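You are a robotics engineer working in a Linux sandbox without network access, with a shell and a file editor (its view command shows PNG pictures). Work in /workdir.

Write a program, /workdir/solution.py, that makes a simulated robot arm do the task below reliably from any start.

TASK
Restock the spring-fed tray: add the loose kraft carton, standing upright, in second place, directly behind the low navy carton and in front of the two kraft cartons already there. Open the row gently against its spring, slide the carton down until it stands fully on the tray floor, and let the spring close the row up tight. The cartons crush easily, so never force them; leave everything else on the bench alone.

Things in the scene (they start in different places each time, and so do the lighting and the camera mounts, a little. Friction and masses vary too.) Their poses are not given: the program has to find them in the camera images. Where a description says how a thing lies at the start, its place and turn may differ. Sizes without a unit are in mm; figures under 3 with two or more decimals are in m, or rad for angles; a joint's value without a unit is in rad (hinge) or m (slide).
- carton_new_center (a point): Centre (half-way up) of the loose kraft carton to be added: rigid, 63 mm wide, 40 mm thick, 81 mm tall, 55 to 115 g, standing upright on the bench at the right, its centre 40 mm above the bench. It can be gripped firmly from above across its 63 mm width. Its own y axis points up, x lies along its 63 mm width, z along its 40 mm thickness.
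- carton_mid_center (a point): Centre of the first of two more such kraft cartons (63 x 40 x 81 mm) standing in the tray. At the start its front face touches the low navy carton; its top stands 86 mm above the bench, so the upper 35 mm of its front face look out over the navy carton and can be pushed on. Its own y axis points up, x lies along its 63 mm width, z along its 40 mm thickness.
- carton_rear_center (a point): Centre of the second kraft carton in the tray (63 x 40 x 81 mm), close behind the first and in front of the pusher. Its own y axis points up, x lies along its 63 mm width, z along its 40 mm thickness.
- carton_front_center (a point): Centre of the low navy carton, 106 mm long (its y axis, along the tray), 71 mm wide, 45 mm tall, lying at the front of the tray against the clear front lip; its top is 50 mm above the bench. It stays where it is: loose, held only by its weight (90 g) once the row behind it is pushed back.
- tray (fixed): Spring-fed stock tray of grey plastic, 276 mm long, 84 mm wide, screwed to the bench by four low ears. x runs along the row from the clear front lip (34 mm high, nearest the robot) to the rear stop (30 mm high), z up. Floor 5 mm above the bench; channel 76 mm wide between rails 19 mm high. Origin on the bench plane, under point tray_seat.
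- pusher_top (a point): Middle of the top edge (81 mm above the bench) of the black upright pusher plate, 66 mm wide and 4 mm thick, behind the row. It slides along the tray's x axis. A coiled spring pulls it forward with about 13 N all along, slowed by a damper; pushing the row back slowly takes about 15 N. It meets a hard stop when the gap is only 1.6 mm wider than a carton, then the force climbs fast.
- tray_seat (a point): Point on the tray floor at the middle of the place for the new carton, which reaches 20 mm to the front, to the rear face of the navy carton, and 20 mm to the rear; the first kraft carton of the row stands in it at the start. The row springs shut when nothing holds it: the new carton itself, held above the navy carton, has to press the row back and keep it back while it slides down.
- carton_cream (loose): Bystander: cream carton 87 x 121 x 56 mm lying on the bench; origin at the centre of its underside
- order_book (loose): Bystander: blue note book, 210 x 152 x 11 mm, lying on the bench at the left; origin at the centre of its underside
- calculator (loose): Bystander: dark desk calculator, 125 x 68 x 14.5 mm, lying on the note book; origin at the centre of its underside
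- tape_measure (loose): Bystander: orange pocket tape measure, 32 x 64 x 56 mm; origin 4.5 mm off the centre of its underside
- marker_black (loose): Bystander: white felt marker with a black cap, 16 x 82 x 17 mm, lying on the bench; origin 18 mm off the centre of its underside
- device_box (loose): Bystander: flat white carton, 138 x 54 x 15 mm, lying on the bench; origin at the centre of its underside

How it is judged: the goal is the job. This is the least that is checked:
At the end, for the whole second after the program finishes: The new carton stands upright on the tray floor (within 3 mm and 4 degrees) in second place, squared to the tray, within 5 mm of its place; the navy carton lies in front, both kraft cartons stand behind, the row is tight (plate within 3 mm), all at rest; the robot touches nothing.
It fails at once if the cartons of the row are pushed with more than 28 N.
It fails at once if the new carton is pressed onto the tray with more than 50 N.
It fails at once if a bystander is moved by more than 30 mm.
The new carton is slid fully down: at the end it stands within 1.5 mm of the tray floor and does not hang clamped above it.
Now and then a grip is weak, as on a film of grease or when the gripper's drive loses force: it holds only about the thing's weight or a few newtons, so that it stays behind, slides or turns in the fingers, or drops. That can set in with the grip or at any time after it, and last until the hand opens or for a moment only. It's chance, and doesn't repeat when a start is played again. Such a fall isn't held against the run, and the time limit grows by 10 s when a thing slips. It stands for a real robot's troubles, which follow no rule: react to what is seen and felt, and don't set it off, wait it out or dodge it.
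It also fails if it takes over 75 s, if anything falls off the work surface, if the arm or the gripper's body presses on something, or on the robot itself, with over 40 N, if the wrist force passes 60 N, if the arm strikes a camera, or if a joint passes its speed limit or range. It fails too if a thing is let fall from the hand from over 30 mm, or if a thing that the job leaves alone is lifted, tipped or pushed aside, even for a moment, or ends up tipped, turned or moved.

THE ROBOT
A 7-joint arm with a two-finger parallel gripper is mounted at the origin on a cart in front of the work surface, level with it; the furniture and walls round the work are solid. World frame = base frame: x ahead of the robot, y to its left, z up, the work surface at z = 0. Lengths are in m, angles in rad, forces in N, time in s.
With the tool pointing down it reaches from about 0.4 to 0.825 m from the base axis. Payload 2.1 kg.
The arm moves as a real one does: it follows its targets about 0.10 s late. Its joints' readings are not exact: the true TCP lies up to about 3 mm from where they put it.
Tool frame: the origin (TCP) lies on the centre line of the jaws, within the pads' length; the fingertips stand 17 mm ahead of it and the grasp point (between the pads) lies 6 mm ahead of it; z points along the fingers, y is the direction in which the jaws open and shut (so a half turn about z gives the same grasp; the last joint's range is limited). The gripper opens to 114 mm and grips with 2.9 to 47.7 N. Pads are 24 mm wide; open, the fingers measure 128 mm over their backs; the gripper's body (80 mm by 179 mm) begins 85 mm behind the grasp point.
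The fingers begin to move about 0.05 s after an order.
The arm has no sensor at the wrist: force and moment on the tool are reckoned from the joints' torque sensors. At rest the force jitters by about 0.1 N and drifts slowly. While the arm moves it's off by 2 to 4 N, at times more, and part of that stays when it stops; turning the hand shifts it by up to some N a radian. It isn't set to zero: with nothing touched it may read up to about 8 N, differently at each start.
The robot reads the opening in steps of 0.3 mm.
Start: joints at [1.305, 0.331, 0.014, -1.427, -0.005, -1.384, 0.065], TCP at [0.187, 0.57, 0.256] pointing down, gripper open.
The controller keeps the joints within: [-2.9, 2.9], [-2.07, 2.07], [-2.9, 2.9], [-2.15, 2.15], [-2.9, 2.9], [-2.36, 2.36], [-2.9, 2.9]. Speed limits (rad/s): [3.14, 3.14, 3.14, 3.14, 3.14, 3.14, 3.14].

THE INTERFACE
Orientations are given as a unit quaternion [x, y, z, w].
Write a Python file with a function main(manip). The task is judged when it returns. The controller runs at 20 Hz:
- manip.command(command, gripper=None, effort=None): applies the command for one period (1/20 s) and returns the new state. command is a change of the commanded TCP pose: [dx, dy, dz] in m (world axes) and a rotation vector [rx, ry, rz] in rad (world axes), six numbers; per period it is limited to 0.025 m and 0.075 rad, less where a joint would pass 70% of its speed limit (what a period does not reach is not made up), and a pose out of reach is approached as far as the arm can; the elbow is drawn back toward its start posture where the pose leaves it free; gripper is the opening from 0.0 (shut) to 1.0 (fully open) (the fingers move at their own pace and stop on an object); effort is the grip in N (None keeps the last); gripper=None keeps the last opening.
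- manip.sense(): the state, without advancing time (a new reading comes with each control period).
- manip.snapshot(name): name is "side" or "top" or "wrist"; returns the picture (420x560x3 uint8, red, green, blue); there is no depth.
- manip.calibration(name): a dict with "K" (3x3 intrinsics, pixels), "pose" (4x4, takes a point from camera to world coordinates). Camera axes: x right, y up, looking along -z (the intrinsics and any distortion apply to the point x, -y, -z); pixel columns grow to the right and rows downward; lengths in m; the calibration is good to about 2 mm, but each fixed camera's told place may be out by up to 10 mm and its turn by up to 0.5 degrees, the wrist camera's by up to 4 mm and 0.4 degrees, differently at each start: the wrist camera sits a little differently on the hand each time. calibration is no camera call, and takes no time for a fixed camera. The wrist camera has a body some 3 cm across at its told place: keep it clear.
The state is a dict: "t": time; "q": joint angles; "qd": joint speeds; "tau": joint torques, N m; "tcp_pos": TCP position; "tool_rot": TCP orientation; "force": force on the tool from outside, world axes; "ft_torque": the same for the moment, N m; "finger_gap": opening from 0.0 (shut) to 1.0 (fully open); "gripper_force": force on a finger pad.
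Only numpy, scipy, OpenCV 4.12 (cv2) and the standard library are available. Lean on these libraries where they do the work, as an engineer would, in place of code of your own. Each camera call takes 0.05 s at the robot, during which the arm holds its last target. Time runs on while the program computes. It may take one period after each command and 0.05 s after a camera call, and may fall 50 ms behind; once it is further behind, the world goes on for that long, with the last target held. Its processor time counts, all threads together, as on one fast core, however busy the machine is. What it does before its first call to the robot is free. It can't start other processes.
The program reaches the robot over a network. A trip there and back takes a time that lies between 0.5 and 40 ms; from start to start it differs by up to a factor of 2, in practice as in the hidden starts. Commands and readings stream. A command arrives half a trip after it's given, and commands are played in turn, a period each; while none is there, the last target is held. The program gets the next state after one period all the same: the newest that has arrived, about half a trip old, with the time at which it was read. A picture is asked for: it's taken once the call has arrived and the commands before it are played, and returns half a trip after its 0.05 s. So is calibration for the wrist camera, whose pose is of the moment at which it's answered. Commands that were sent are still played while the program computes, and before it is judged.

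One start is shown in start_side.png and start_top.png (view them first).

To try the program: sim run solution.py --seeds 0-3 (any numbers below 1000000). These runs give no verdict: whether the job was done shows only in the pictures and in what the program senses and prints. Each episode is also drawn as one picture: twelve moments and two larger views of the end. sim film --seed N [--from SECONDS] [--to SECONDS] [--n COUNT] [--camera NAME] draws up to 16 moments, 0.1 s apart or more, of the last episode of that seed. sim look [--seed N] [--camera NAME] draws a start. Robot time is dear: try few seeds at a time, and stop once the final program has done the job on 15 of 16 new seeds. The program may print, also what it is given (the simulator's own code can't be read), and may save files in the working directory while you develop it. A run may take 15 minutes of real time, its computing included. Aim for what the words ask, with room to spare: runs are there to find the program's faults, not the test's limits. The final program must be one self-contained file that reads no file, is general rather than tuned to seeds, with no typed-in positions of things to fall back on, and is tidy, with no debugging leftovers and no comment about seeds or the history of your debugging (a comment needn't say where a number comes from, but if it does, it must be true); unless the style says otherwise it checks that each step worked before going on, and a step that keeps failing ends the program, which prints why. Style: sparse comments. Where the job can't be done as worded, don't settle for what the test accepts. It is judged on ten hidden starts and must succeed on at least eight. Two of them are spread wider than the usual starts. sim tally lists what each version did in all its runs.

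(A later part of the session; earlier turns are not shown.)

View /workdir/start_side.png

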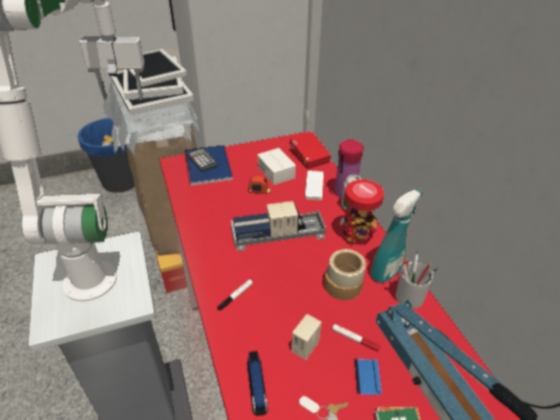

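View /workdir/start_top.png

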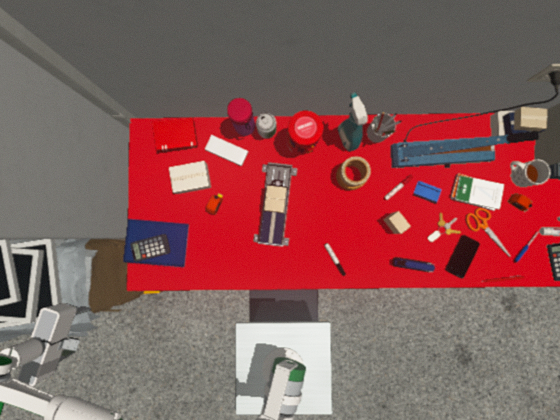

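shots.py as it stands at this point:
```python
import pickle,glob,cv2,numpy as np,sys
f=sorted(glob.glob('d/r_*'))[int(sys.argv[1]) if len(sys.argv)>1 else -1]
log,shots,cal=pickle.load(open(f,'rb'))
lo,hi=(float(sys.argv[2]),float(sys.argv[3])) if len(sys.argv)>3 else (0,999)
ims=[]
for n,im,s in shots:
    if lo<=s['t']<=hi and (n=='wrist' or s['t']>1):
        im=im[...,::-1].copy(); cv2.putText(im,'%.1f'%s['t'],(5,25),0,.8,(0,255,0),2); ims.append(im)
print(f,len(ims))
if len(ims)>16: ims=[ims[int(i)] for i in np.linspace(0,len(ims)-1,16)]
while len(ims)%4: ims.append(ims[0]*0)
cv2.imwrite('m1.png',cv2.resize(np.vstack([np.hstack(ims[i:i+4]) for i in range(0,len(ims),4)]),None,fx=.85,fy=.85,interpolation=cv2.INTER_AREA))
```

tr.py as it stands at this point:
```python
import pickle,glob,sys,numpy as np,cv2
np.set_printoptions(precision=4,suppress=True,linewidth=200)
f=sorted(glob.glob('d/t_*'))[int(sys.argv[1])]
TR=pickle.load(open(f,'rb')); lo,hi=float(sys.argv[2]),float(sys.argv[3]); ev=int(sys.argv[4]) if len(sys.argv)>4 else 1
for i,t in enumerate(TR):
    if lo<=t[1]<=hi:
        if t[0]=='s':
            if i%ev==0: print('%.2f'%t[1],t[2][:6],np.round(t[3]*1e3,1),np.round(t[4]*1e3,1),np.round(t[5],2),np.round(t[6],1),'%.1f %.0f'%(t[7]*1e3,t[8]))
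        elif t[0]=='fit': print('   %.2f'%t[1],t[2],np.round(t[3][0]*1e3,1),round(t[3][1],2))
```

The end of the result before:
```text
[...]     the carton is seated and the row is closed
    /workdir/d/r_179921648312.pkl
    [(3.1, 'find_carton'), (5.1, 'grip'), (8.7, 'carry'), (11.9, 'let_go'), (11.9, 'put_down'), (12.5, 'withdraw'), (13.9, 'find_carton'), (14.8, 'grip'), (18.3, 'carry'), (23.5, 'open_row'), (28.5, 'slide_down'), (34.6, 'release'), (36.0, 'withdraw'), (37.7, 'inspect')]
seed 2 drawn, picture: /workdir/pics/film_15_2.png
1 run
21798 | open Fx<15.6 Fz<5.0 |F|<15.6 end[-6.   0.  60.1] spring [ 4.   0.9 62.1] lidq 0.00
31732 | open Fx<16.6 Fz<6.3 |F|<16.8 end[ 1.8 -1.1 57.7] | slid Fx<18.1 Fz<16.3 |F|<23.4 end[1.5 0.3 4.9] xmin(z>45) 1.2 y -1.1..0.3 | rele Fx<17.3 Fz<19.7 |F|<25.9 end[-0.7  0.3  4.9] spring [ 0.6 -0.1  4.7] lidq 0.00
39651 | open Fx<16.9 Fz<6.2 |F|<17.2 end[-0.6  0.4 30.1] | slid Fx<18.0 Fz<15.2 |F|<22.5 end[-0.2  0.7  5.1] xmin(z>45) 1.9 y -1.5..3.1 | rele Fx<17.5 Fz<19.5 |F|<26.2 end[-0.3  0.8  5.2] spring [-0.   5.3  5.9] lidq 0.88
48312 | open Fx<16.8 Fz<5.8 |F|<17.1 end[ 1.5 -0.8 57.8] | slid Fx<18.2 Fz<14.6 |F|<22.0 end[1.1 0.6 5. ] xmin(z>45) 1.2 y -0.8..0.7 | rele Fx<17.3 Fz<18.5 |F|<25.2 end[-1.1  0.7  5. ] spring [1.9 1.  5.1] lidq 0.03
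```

```bash
cd /workdir; sim film --seed 5 --from 19.7 --to 24.2 --n 16 --camera side; python3 shots.py -4 19.3 30; python3 tr.py -4 19.6 23.2 1
```

View /workdir/m1.png

```text
picture: /workdir/pics/part_0_5.png
d/r_179921621798.pkl 6
19.60 open_r [-18.1  -1.   58. ] [-2.7  1.9 61.5] [-0.02  0.08  0.01] [-12.3  -1.7  -0.1] 63.2 40
19.65 open_r [-17.3  -1.1  58. ] [-1.8  1.9 61.6] [-0.02  0.07  0.01] [-12.1  -1.2   0.2] 63.2 40
19.70 open_r [-16.5  -1.1  58. ] [-0.9  1.9 61.7] [-0.02  0.07  0.01] [-12.1  -1.    0.2] 63.2 40
19.75 open_r [-15.6  -1.1  58. ] [ 0.   1.9 61.7] [-0.02  0.06  0.  ] [-11.7  -1.    1. ] 63.2 40
19.80 open_r [-14.8  -1.1  58. ] [ 0.9  1.9 61.8] [-0.01  0.06  0.  ] [-12.2  -0.9   0.6] 63.2 40
19.85 open_r [-6.   0.  60.1] [ 1.8  1.9 61.8] [ 0.2  -0.97  0.22] [-2.4 -0.   0. ] 63.5 40
   19.85 lid_edges [ -7.3   0.4   0.6  -8.1 163. ] 0.98
19.96 put_do [-2.2  0.8 61.4] [ 1.8  1.9 61.8] [ 0.38 -1.25  0.17] [-2.4  0.1 -2.4] 63.5 40
20.01 put_do [ 0.1  1.4 62.7] [ 1.8  1.9 61.8] [ 0.48 -1.48  0.59] [-1.7 -0.5 -2.3] 63.5 40
20.06 put_do [ 1.4  1.6 63.3] [ 1.7  1.9 61.8] [ 0.52 -1.63  0.19] [-3.7  0.3 -2.3] 63.5 40
20.11 put_do [ 4.4  1.8 64.2] [ 1.4  1.9 61.6] [ 0.62 -1.99  0.11] [ 0.7  1.  -1.1] 63.5 40
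20.16 put_do [ 5.2  1.8 64.8] [ 0.8  1.9 61.4] [ 0.65 -2.05  0.02] [-0.4  2.3 -0.3] 63.5 40
20.21 put_do [ 5.2  1.8 64.8] [ 0.   1.8 61. ] [ 0.66 -2.04  0.02] [-0.5  2.5 -0.2] 63.5 40
20.26 put_do [ 5.2  1.8 64.7] [-1.1  1.8 60.6] [ 0.66 -2.04  0.02] [-0.6  2.3 -0.2] 63.5 40
20.31 put_do [ 5.2  1.8 64.8] [-2.3  1.7 60. ] [ 0.66 -2.04  0.02] [-0.6  2.6 -0.2] 63.5 40
20.36 put_do [ 5.1  1.7 64.8] [-3.6  1.6 59.4] [ 0.66 -2.02  0.01] [-0.2  2.4 -0.5] 63.5 40
20.41 put_do [ 4.8  1.4 64.6] [-5.   1.5 58.8] [ 0.63 -2.    0.02] [ 1.   2.1 -0.1] 63.5 40
20.46 put_do [ 3.6  0.5 63.9] [-6.2  1.5 58.3] [ 0.53 -1.86  0.01] [ 3.2  1.6 -0.8] 63.5 40
20.51 put_do [ 3.3  0.5 63.3] [-7.3  1.4 57.8] [ 0.57 -1.89  0.04] [3.2 1.9 3.4] 63.5 40
20.56 put_do [ 3.2  0.6 63.1] [-8.1  1.4 57.5] [ 0.58 -1.92 -0.03] [4.7 1.4 6.5] 63.5 40
20.61 put_do [ 3.1  0.6 63. ] [-8.7  1.3 57.2] [ 0.59 -1.91 -0.09] [5.6 1.8 7.5] 63.5 40
20.66 put_do [ 3.   0.6 62.9] [-9.   1.3 57.1] [ 0.63 -1.89 -0.16] [5.3 2.  8.3] 63.5 40
20.71 put_do [ 3.   0.6 62.9] [-9.1  1.3 57. ] [ 0.61 -1.9  -0.15] [5.8 1.1 8.2] 63.5 40
20.76 put_do [ 3.   0.6 63. ] [-9.1  1.3 57. ] [ 0.61 -1.91 -0.16] [6.2 1.3 8.3] 63.5 40
20.81 put_do [ 3.   0.6 63. ] [-8.8  1.4 57.1] [ 0.61 -1.92 -0.16] [6.1 1.3 8.1] 63.5 40
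20.86 put_do [ 3.   0.6 63. ] [-8.5  1.4 57.2] [ 0.61 -1.91 -0.17] [6.2 1.5 8.1] 63.5 40
20.91 put_do [ 3.   0.6 63. ] [-8.1  1.4 57.3] [ 0.62 -1.91 -0.19] [6.4 1.4 8.2] 63.5 40
20.96 put_do [ 2.9  0.6 63. ] [-7.8  1.5 57.4] [ 0.63 -1.9  -0.21] [6.4 1.5 8. ] 63.5 40
21.01 put_do [ 2.9  0.5 63. ] [-7.4  1.5 57.5] [ 0.64 -1.9  -0.23] [6.6 1.6 7.7] 63.5 40
21.06 put_do [ 2.9  0.5 63. ] [-7.1  1.6 57.6] [ 0.64 -1.89 -0.23] [7.  1.7 6.9] 63.5 40
21.11 put_do [ 2.9  0.5 63. ] [-6.7  1.6 57.7] [ 0.64 -1.87 -0.22] [7.1 1.8 5.5] 63.5 40
21.16 put_do [ 2.8  0.5 63. ] [-6.2  1.7 57.7] [ 0.63 -1.84 -0.22] [7.8 1.8 5.1] 63.5 40
21.21 put_do [ 2.7  0.5 63. ] [-5.7  1.7 57.8] [ 0.6  -1.77 -0.19] [8.5 1.6 5.2] 63.5 40
21.26 put_do [ 2.6  0.5 63. ] [-5.2  1.8 57.8] [ 0.56 -1.7  -0.15] [9.4 2.1 6.4] 63.5 40
21.31 put_do [ 2.6  0.5 63. ] [-5.2  1.8 57.8] [ 0.52 -1.64 -0.11] [8.8 1.8 6.6] 63.5 40
21.36 put_do [ 2.6  0.5 63. ] [-5.2  1.8 57.8] [ 0.5  -1.6  -0.09] [8.8 1.9 7.4] 63.5 40
21.41 put_do [ 2.6  0.5 63. ] [-5.2  1.8 57.8] [ 0.48 -1.59 -0.08] [8.7 2.  7.4] 63.5 40
21.46 put_do [ 2.6  0.5 63. ] [-5.2  1.8 57.7] [ 0.48 -1.59 -0.07] [8.8 2.1 7.6] 63.5 40
21.51 put_do [ 2.6  0.5 63. ] [-5.2  1.8 57.3] [ 0.48 -1.58 -0.07] [8.7 1.9 7.7] 63.5 40
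21.56 put_do [ 2.6  0.5 62.9] [-5.2  1.8 56.7] [ 0.47 -1.58 -0.07] [8.6 1.9 8.6] 63.5 40
21.61 put_do [ 2.7  0.5 62.9] [-5.2  1.8 55.8] [ 0.47 -1.57 -0.06] [8.5 1.7 9.9] 63.5 40
21.66 put_do [ 2.7  0.6 62.8] [-5.2  1.8 54.7] [ 0.47 -1.56 -0.04] [ 7.7  1.  12.9] 63.5 40
21.71 put_do [ 2.7  0.6 62.6] [-5.2  1.8 54.7] [ 0.47 -1.56 -0.  ] [ 6.2  1.2 15.5] 63.5 40
21.76 put_do [ 2.7  0.7 62.5] [-5.2  1.8 54.7] [ 0.47 -1.56  0.02] [ 5.6  1.3 16.2] 63.5 40
21.81 put_do [ 2.8  0.7 62.5] [-5.1  1.8 54.8] [ 0.48 -1.57  0.04] [ 5.3  1.1 16.2] 63.5 40
21.86 put_do [ 2.8  0.7 62.5] [-4.9  1.8 55. ] [ 0.48 -1.57  0.04] [ 5.4  1.1 16.1] 63.5 40
21.91 put_do [ 2.8  0.7 62.5] [-4.5  1.8 55.5] [ 0.48 -1.57  0.03] [ 5.2  1.2 16. ] 63.5 40
21.96 put_do [ 2.8  0.7 62.5] [-3.9  1.8 56.2] [ 0.49 -1.57  0.02] [ 5.4  1.2 15.4] 63.5 40
22.01 put_do [ 2.8  0.7 62.5] [-3.2  1.7 57. ] [ 0.49 -1.56  0.01] [ 5.3  1.2 14.5] 63.5 40
22.06 put_do [ 2.8  0.7 62.5] [-2.5  1.7 57.8] [ 0.49 -1.56  0.01] [ 5.2  1.  13.4] 63.5 40
22.11 put_do [ 2.8  0.7 62.6] [-1.8  1.7 58.6] [ 0.48 -1.56  0.01] [ 4.9  1.2 12.2] 63.5 40
22.16 put_do [ 2.8  0.7 62.6] [-1.4  1.7 59.1] [ 0.48 -1.57  0.01] [ 4.8  1.4 11. ] 63.5 40
22.21 put_do [ 2.8  0.7 62.6] [-1.1  1.7 59.5] [ 0.47 -1.57  0.01] [ 4.8  1.2 10. ] 63.5 40
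22.26 put_do [ 2.8  0.7 62.7] [-0.9  1.7 59.6] [ 0.47 -1.57  0.01] [4.7 1.5 9.4] 63.5 40
22.31 put_do [ 2.8  0.7 62.7] [-0.9  1.7 59.7] [ 0.47 -1.57  0.01] [4.9 1.6 9.1] 63.5 40
22.36 put_do [ 2.8  0.7 62.7] [-0.9  1.7 59.7] [ 0.46 -1.58  0.01] [4.8 1.5 9. ] 63.5 40
22.41 put_do [ 2.8  0.7 62.7] [-0.7  1.7 59.8] [ 0.46 -1.58  0.01] [4.9 1.5 9. ] 63.5 40
22.46 put_do [ 2.8  0.7 62.7] [-0.5  1.7 59.9] [ 0.46 -1.58  0.01] [4.9 1.3 8.6] 63.5 40
22.51 put_do [ 2.8  0.7 62.7] [-0.3  1.7 60. ] [ 0.46 -1.57  0.01] [4.5 1.3 7.9] 63.5 40
22.56 put_do [ 2.8  0.7 62.8] [-0.1  1.8 60.1] [ 0.46 -1.57  0.01] [4.4 1.2 7.2] 63.5 40
22.61 put_do [ 2.8  0.7 62.8] [ 0.   1.8 60.2] [ 0.46 -1.56  0.  ] [4.2 1.5 6.4] 63.5 40
22.66 put_do [ 2.8  0.7 62.8] [ 0.2  1.8 60.3] [ 0.46 -1.56  0.01] [4.4 1.6 5.7] 63.5 40
22.71 put_do [ 2.8  0.7 62.8] [ 0.3  1.8 60.3] [ 0.46 -1.55  0.01] [4.5 1.6 4.9] 63.5 40
22.76 put_do [ 2.8  0.7 62.9] [ 0.5  1.8 60.3] [ 0.45 -1.54  0.02] [4.7 1.7 4.4] 63.5 40
22.81 put_do [ 2.8  0.7 62.9] [ 0.7  1.9 60.4] [ 0.45 -1.53  0.03] [4.6 2.  4.2] 63.5 40
22.86 put_do [ 2.8  0.7 62.9] [ 0.9  1.9 60.4] [ 0.43 -1.5   0.04] [4.6 2.  3.7] 63.5 40
22.91 withdr [ 2.8  1.  62.9] [ 0.9  1.9 60.4] [ 0.45 -1.48  0.06] [3.3 1.3 3.9] 62.6 42
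22.96 withdr [ 2.8  0.2 62.9] [ 0.9  1.9 60.4] [ 0.34 -1.43  0.07] [2.4 0.5 4.8] 64.9 2
23.01 withdr [ 2.6 -2.4 62.9] [ 0.9  1.9 60.4] [ 0.13 -1.31 -0.01] [2.5 1.8 3.4] 70.1 2
23.06 withdr [ 2.4 -5.  63. ] [ 0.9  1.9 60.4] [ 0.05 -1.16 -0.31] [3.3 0.3 1.3] 74.9 2
23.11 withdr [ 2.6 -5.9 63. ] [ 0.9  1.9 60.4] [ 0.09 -1.14 -0.08] [1.1 0.4 2.2] 77.0 2
23.16 withdr [ 2.8 -6.2 63. ] [ 0.9  1.9 60.4] [-0.03 -1.19  0.1 ] [ 0.3 -1.2  3. ] 77.5 2
```

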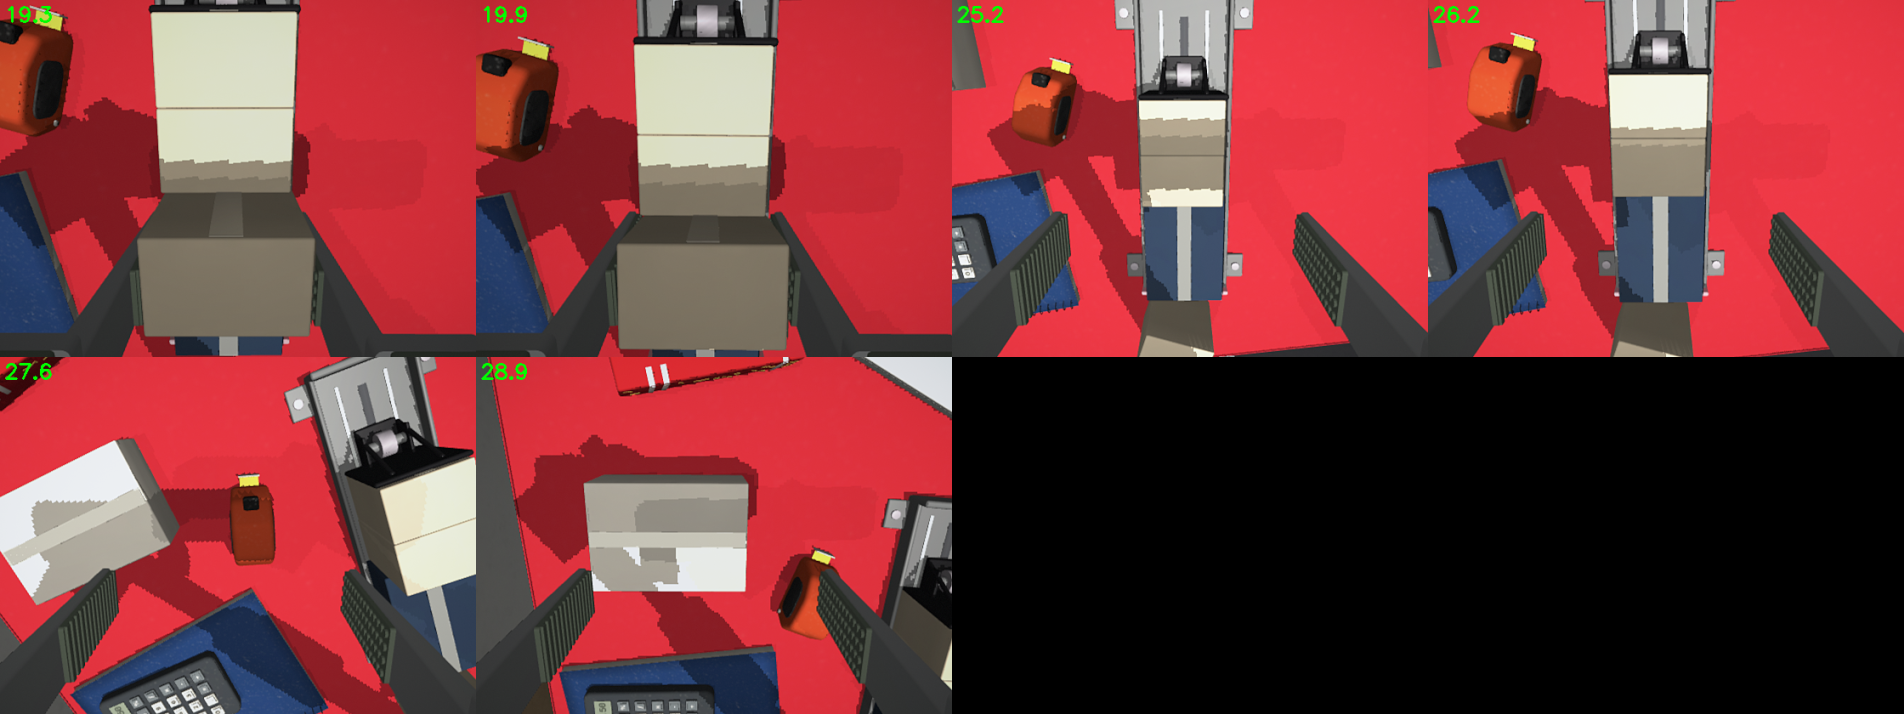

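```bash
cd /workdir; sim film --seed 5 --from 19.8 --to 21.3 --n 16 --camera wrist; ls -t pics | head -3
```

View /workdir/pics/part_0_5.png

```text
picture: /workdir/pics/part_1_5.png
part_1_5.png
part_0_5.png
film_15_2.png
```

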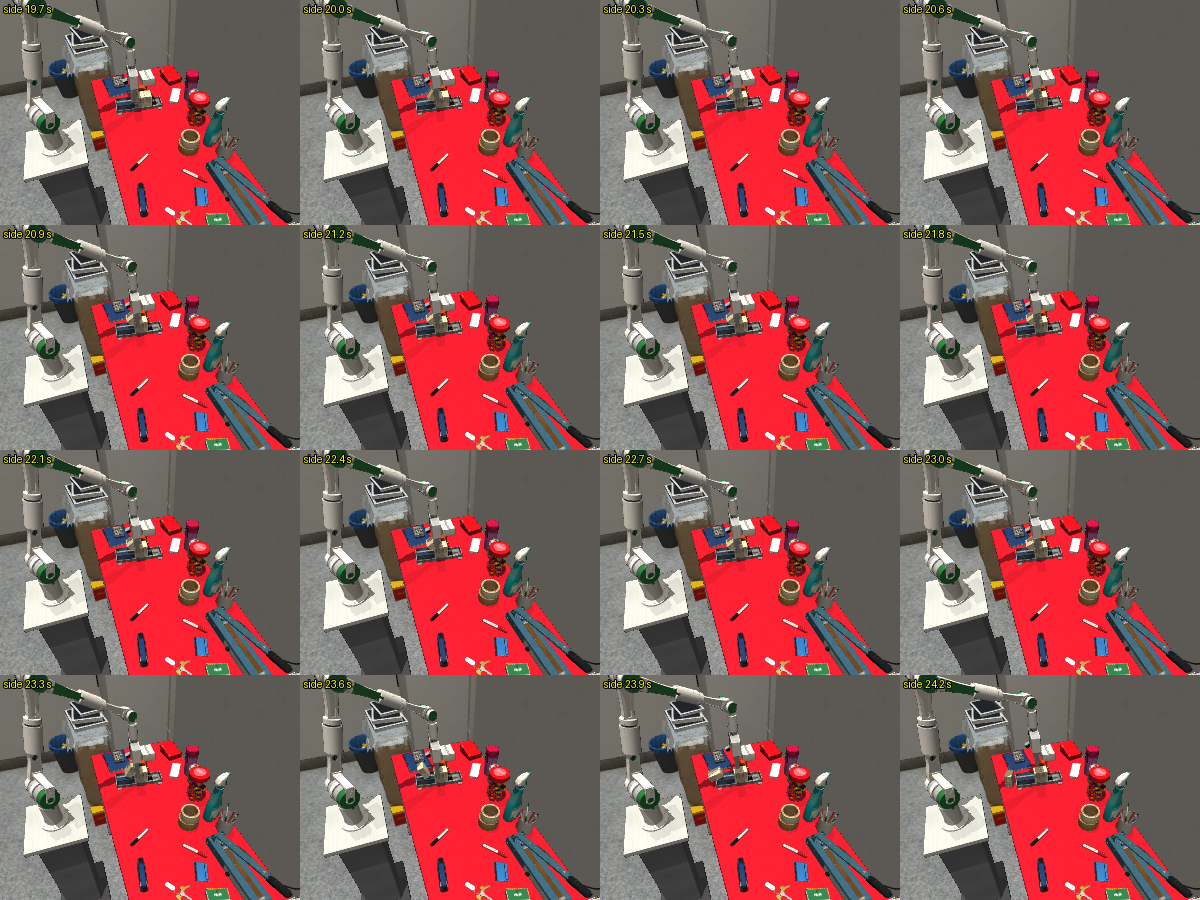

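View /workdir/pics/part_1_5.png

```bash
cd /workdir; python3 -c "
import cv2,numpy as np
a=cv2.imread('pics/part_0_5.png')
t=[a[r*225+65:r*225+125,c*300+95:c*300+175] for r in range(4) for c in range(4)]
t=[cv2.resize(i,None,fx=5,fy=5,interpolation=cv2.INTER_CUBIC) for i in t]
cv2.imwrite('m2.png',np.vstack([np.hstack(t[i:i+4]) for i in range(0,16,4)]))"; python3 tr.py -3 21.1 25.5 2
```

View /workdir/m2.png

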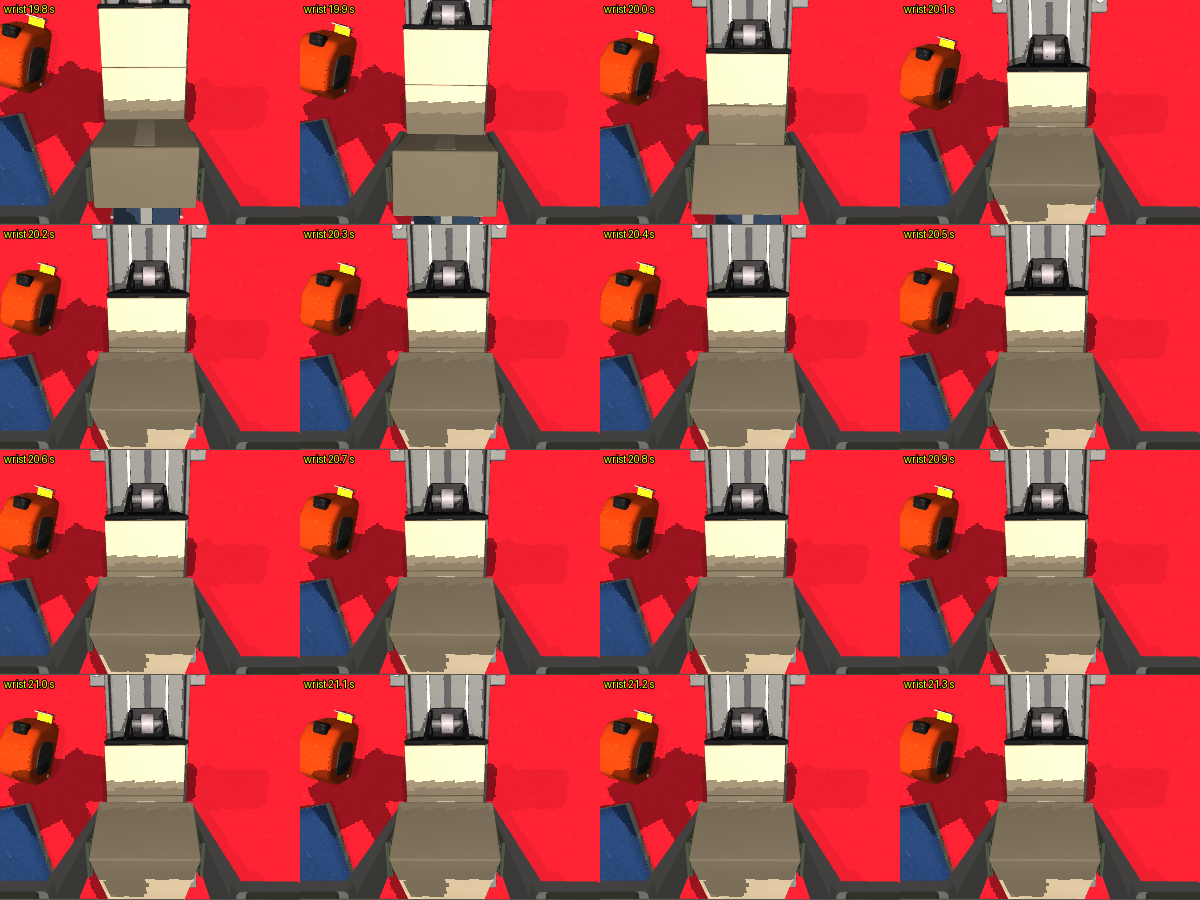

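```text
21.12 slide_ [ 1.3 -0.9 54.3] [ 9.   1.9 51.1] [ 0.   -0.16 -0.  ] [-13.7  -1.2   9.5] 63.2 40
21.22 slide_ [ 1.3 -1.  53.4] [ 9.   1.9 50.3] [ 0.  -0.1 -0. ] [-13.7  -0.3   8.8] 63.2 40
21.32 slide_ [ 9.4 -0.9 53. ] [ 9.   1.9 49.5] [ 0.04 -1.2   0.23] [ 0.4 -0.5  1.9] 63.5 40
21.42 put_do [ 6.5 -0.8 52.5] [ 9.   1.9 49.5] [-0.   -0.77  0.74] [-8.7 -1.3  8.6] 63.7 40
21.52 put_do [ 6.4 -0.9 52.5] [ 8.6  1.7 49.7] [ 0.01 -0.76  0.76] [-8.9 -0.6  8.3] 63.7 40
21.62 put_do [ 6.1 -0.9 52.5] [ 7.9  1.4 50. ] [ 0.01 -0.71  0.76] [-7.7  0.2  7.6] 63.7 40
21.72 put_do [ 5.2 -0.9 52.5] [ 7.1  1.  50.3] [ 0.02 -0.57  0.74] [-7.2 -0.1  8.3] 63.7 40
21.82 put_do [ 4.3 -0.9 52.5] [ 6.8  0.9 50.4] [ 0.02 -0.43  0.73] [-7.   0.5  7.6] 63.7 40
21.92 put_do [ 3.8 -0.9 52.5] [ 6.4  0.9 50.5] [ 0.02 -0.35  0.72] [-7.   0.9  7.4] 63.7 40
22.02 put_do [ 3.6 -0.9 52.5] [ 5.6  0.8 50.7] [ 0.01 -0.33  0.72] [-6.9  0.9  7.2] 63.7 40
22.12 put_do [ 3.5 -0.9 52.5] [ 4.8  0.8 50.8] [ 0.01 -0.32  0.72] [-7.6  1.1  7. ] 63.7 40
22.22 put_do [ 3.  -0.9 52.5] [ 3.9  0.7 51. ] [ 0.01 -0.31  0.72] [-7.6  1.2  6.6] 63.7 40
22.32 put_do [ 2.  -0.9 52.5] [ 3.   0.7 51.1] [ 0.01 -0.28  0.73] [-8.2  1.4  5.8] 63.7 40
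22.42 put_do [ 0.9 -0.9 52.5] [ 2.5  0.6 51.2] [ 0.01 -0.25  0.73] [-8.3  0.3  5.5] 63.7 40
22.52 put_do [ 0.3 -0.9 52.5] [ 2.3  0.6 51.2] [ 0.01 -0.22  0.73] [-8.7  0.8  5.1] 63.7 40
22.62 put_do [-0.  -0.9 52.5] [ 1.4  0.7 51.3] [ 0.01 -0.22  0.73] [-8.6  0.7  4.3] 63.7 40
22.72 put_do [-1.1 -0.9 52.6] [-0.7  0.7 51.4] [ 0.01 -0.2   0.73] [-7.9  1.8  3.3] 63.7 40
22.82 put_do [-3.2 -0.8 52.6] [-3.5  0.8 51.6] [ 0.   -0.16  0.72] [-7.6  1.7  4.3] 63.7 40
22.92 put_do [-6.2 -0.8 52.7] [-6.5  0.8 51.9] [ 0.   -0.08  0.71] [-6.5  0.3  5. ] 63.7 40
23.02 put_do [-9.4 -0.8 52.7] [-9.5  0.9 52.1] [-0.    0.01  0.7 ] [-7.1  0.2  4.4] 63.7 40
23.12 put_do [-12.6  -0.8  52.7] [-12.5   1.   52.3] [-0.01  0.1   0.69] [-6.7  0.   2.6] 63.7 40
23.22 put_do [-15.9  -0.7  52.8] [-15.4   1.   52.5] [-0.01  0.19  0.68] [-6.  -0.8  4. ] 63.7 40
23.32 put_do [-19.1  -0.7  52.8] [-18.4   1.1  52.7] [-0.02  0.27  0.67] [-7.5 -1.6  1.8] 63.7 40
23.42 put_do [-22.4  -0.7  52.9] [-21.4   1.1  53. ] [-0.02  0.37  0.66] [-7.4  0.3  2.4] 63.7 40
23.52 put_do [-25.6  -0.6  52.9] [-24.4   1.2  53.2] [-0.03  0.46  0.65] [-7.9 -1.1  0.2] 63.7 40
23.62 put_do [-27.7  -0.6  53.1] [-27.4   1.3  53.4] [-0.04  0.39  0.65] [-4.1 -0.2 -1.1] 63.7 40
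23.72 put_do [-27.7  -0.6  53.7] [-28.9   1.3  53.5] [-0.04  0.07  0.53] [-1.4 -0.7 -3.5] 63.7 40
23.82 put_do [-27.6  -0.5  54.5] [-28.9   1.3  53.4] [-0.01 -0.11  0.37] [-1.6  0.4 -4.8] 63.7 40
23.92 put_do [-27.6  -0.4  54.6] [-28.9   1.3  52.4] [ 0.   -0.21  0.28] [-1.1 -0.2 -6. ] 63.7 40
24.02 put_do [-27.5  -0.4  54.4] [-28.9   1.3  50.5] [ 0.02 -0.29  0.25] [-1.7  0.2 -2.7] 63.7 40
24.12 put_do [-27.3  -0.3  53.9] [-28.9   1.3  48.6] [ 0.04 -0.38  0.26] [-3.5 -0.3  1.5] 63.5 40
24.22 put_do [-27.2  -0.2  53.6] [-28.9   1.3  47.9] [ 0.05 -0.46  0.27] [-5.1  0.   4.2] 63.5 40
24.32 put_do [-24.7   0.5  53.3] [-28.9   1.3  48.1] [ 0.14 -0.87 -0.28] [ 0.4  0.7 -3.6] 63.5 40
24.42 put_do [-24.6   0.5  53.2] [-29.    1.4  48.9] [ 0.13 -0.86 -0.23] [-0.2 -0.6 -1.4] 63.5 40
24.52 put_do [-24.7   0.5  53.2] [-29.1   1.5  50.1] [ 0.13 -0.85 -0.13] [ 1.5 -0.3 -2.8] 63.5 40
24.62 put_do [-24.7   0.5  53.3] [-29.2   1.6  50.9] [ 0.13 -0.83  0.01] [ 2.8  0.1 -3.7] 63.5 40
24.72 put_do [-24.8   0.5  53.3] [-29.3   1.6  51.1] [ 0.13 -0.84  0.12] [ 2.4 -0.2 -3. ] 63.5 40
24.82 put_do [-25.    0.4  53.6] [-29.3   1.6  51.1] [ 0.11 -0.76  0.26] [ 2.7 -0.  -2.4] 63.5 40
24.92 put_do [-25.3   0.4  53.9] [-29.2   1.6  51.1] [ 0.1  -0.69  0.26] [ 3.6  0.5 -2.9] 63.5 40
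25.02 put_do [-25.5   0.4  54. ] [-29.1   1.6  51.1] [ 0.1  -0.64  0.26] [ 3.7  0.8 -2.7] 63.5 40
25.12 put_do [-25.5   0.4  54.1] [-28.9   1.6  51.1] [ 0.09 -0.6   0.26] [ 4.1  1.1 -2.5] 63.5 40
25.22 put_do [-25.6   0.3  54.1] [-28.7   1.6  51.1] [ 0.09 -0.55  0.27] [ 3.9  1.7 -2. ] 63.5 40
25.37 withdr [-26.3  -0.8  54.3] [-28.6   1.6  51.1] [-0.03 -0.38  0.32] [2.9 1.4 1.5] 66.0 0
25.47 withdr [-28.5  -3.8  54.3] [-28.6   1.6  51.1] [-0.12 -0.05  0.03] [3.  0.8 0.8] 75.8 0
```

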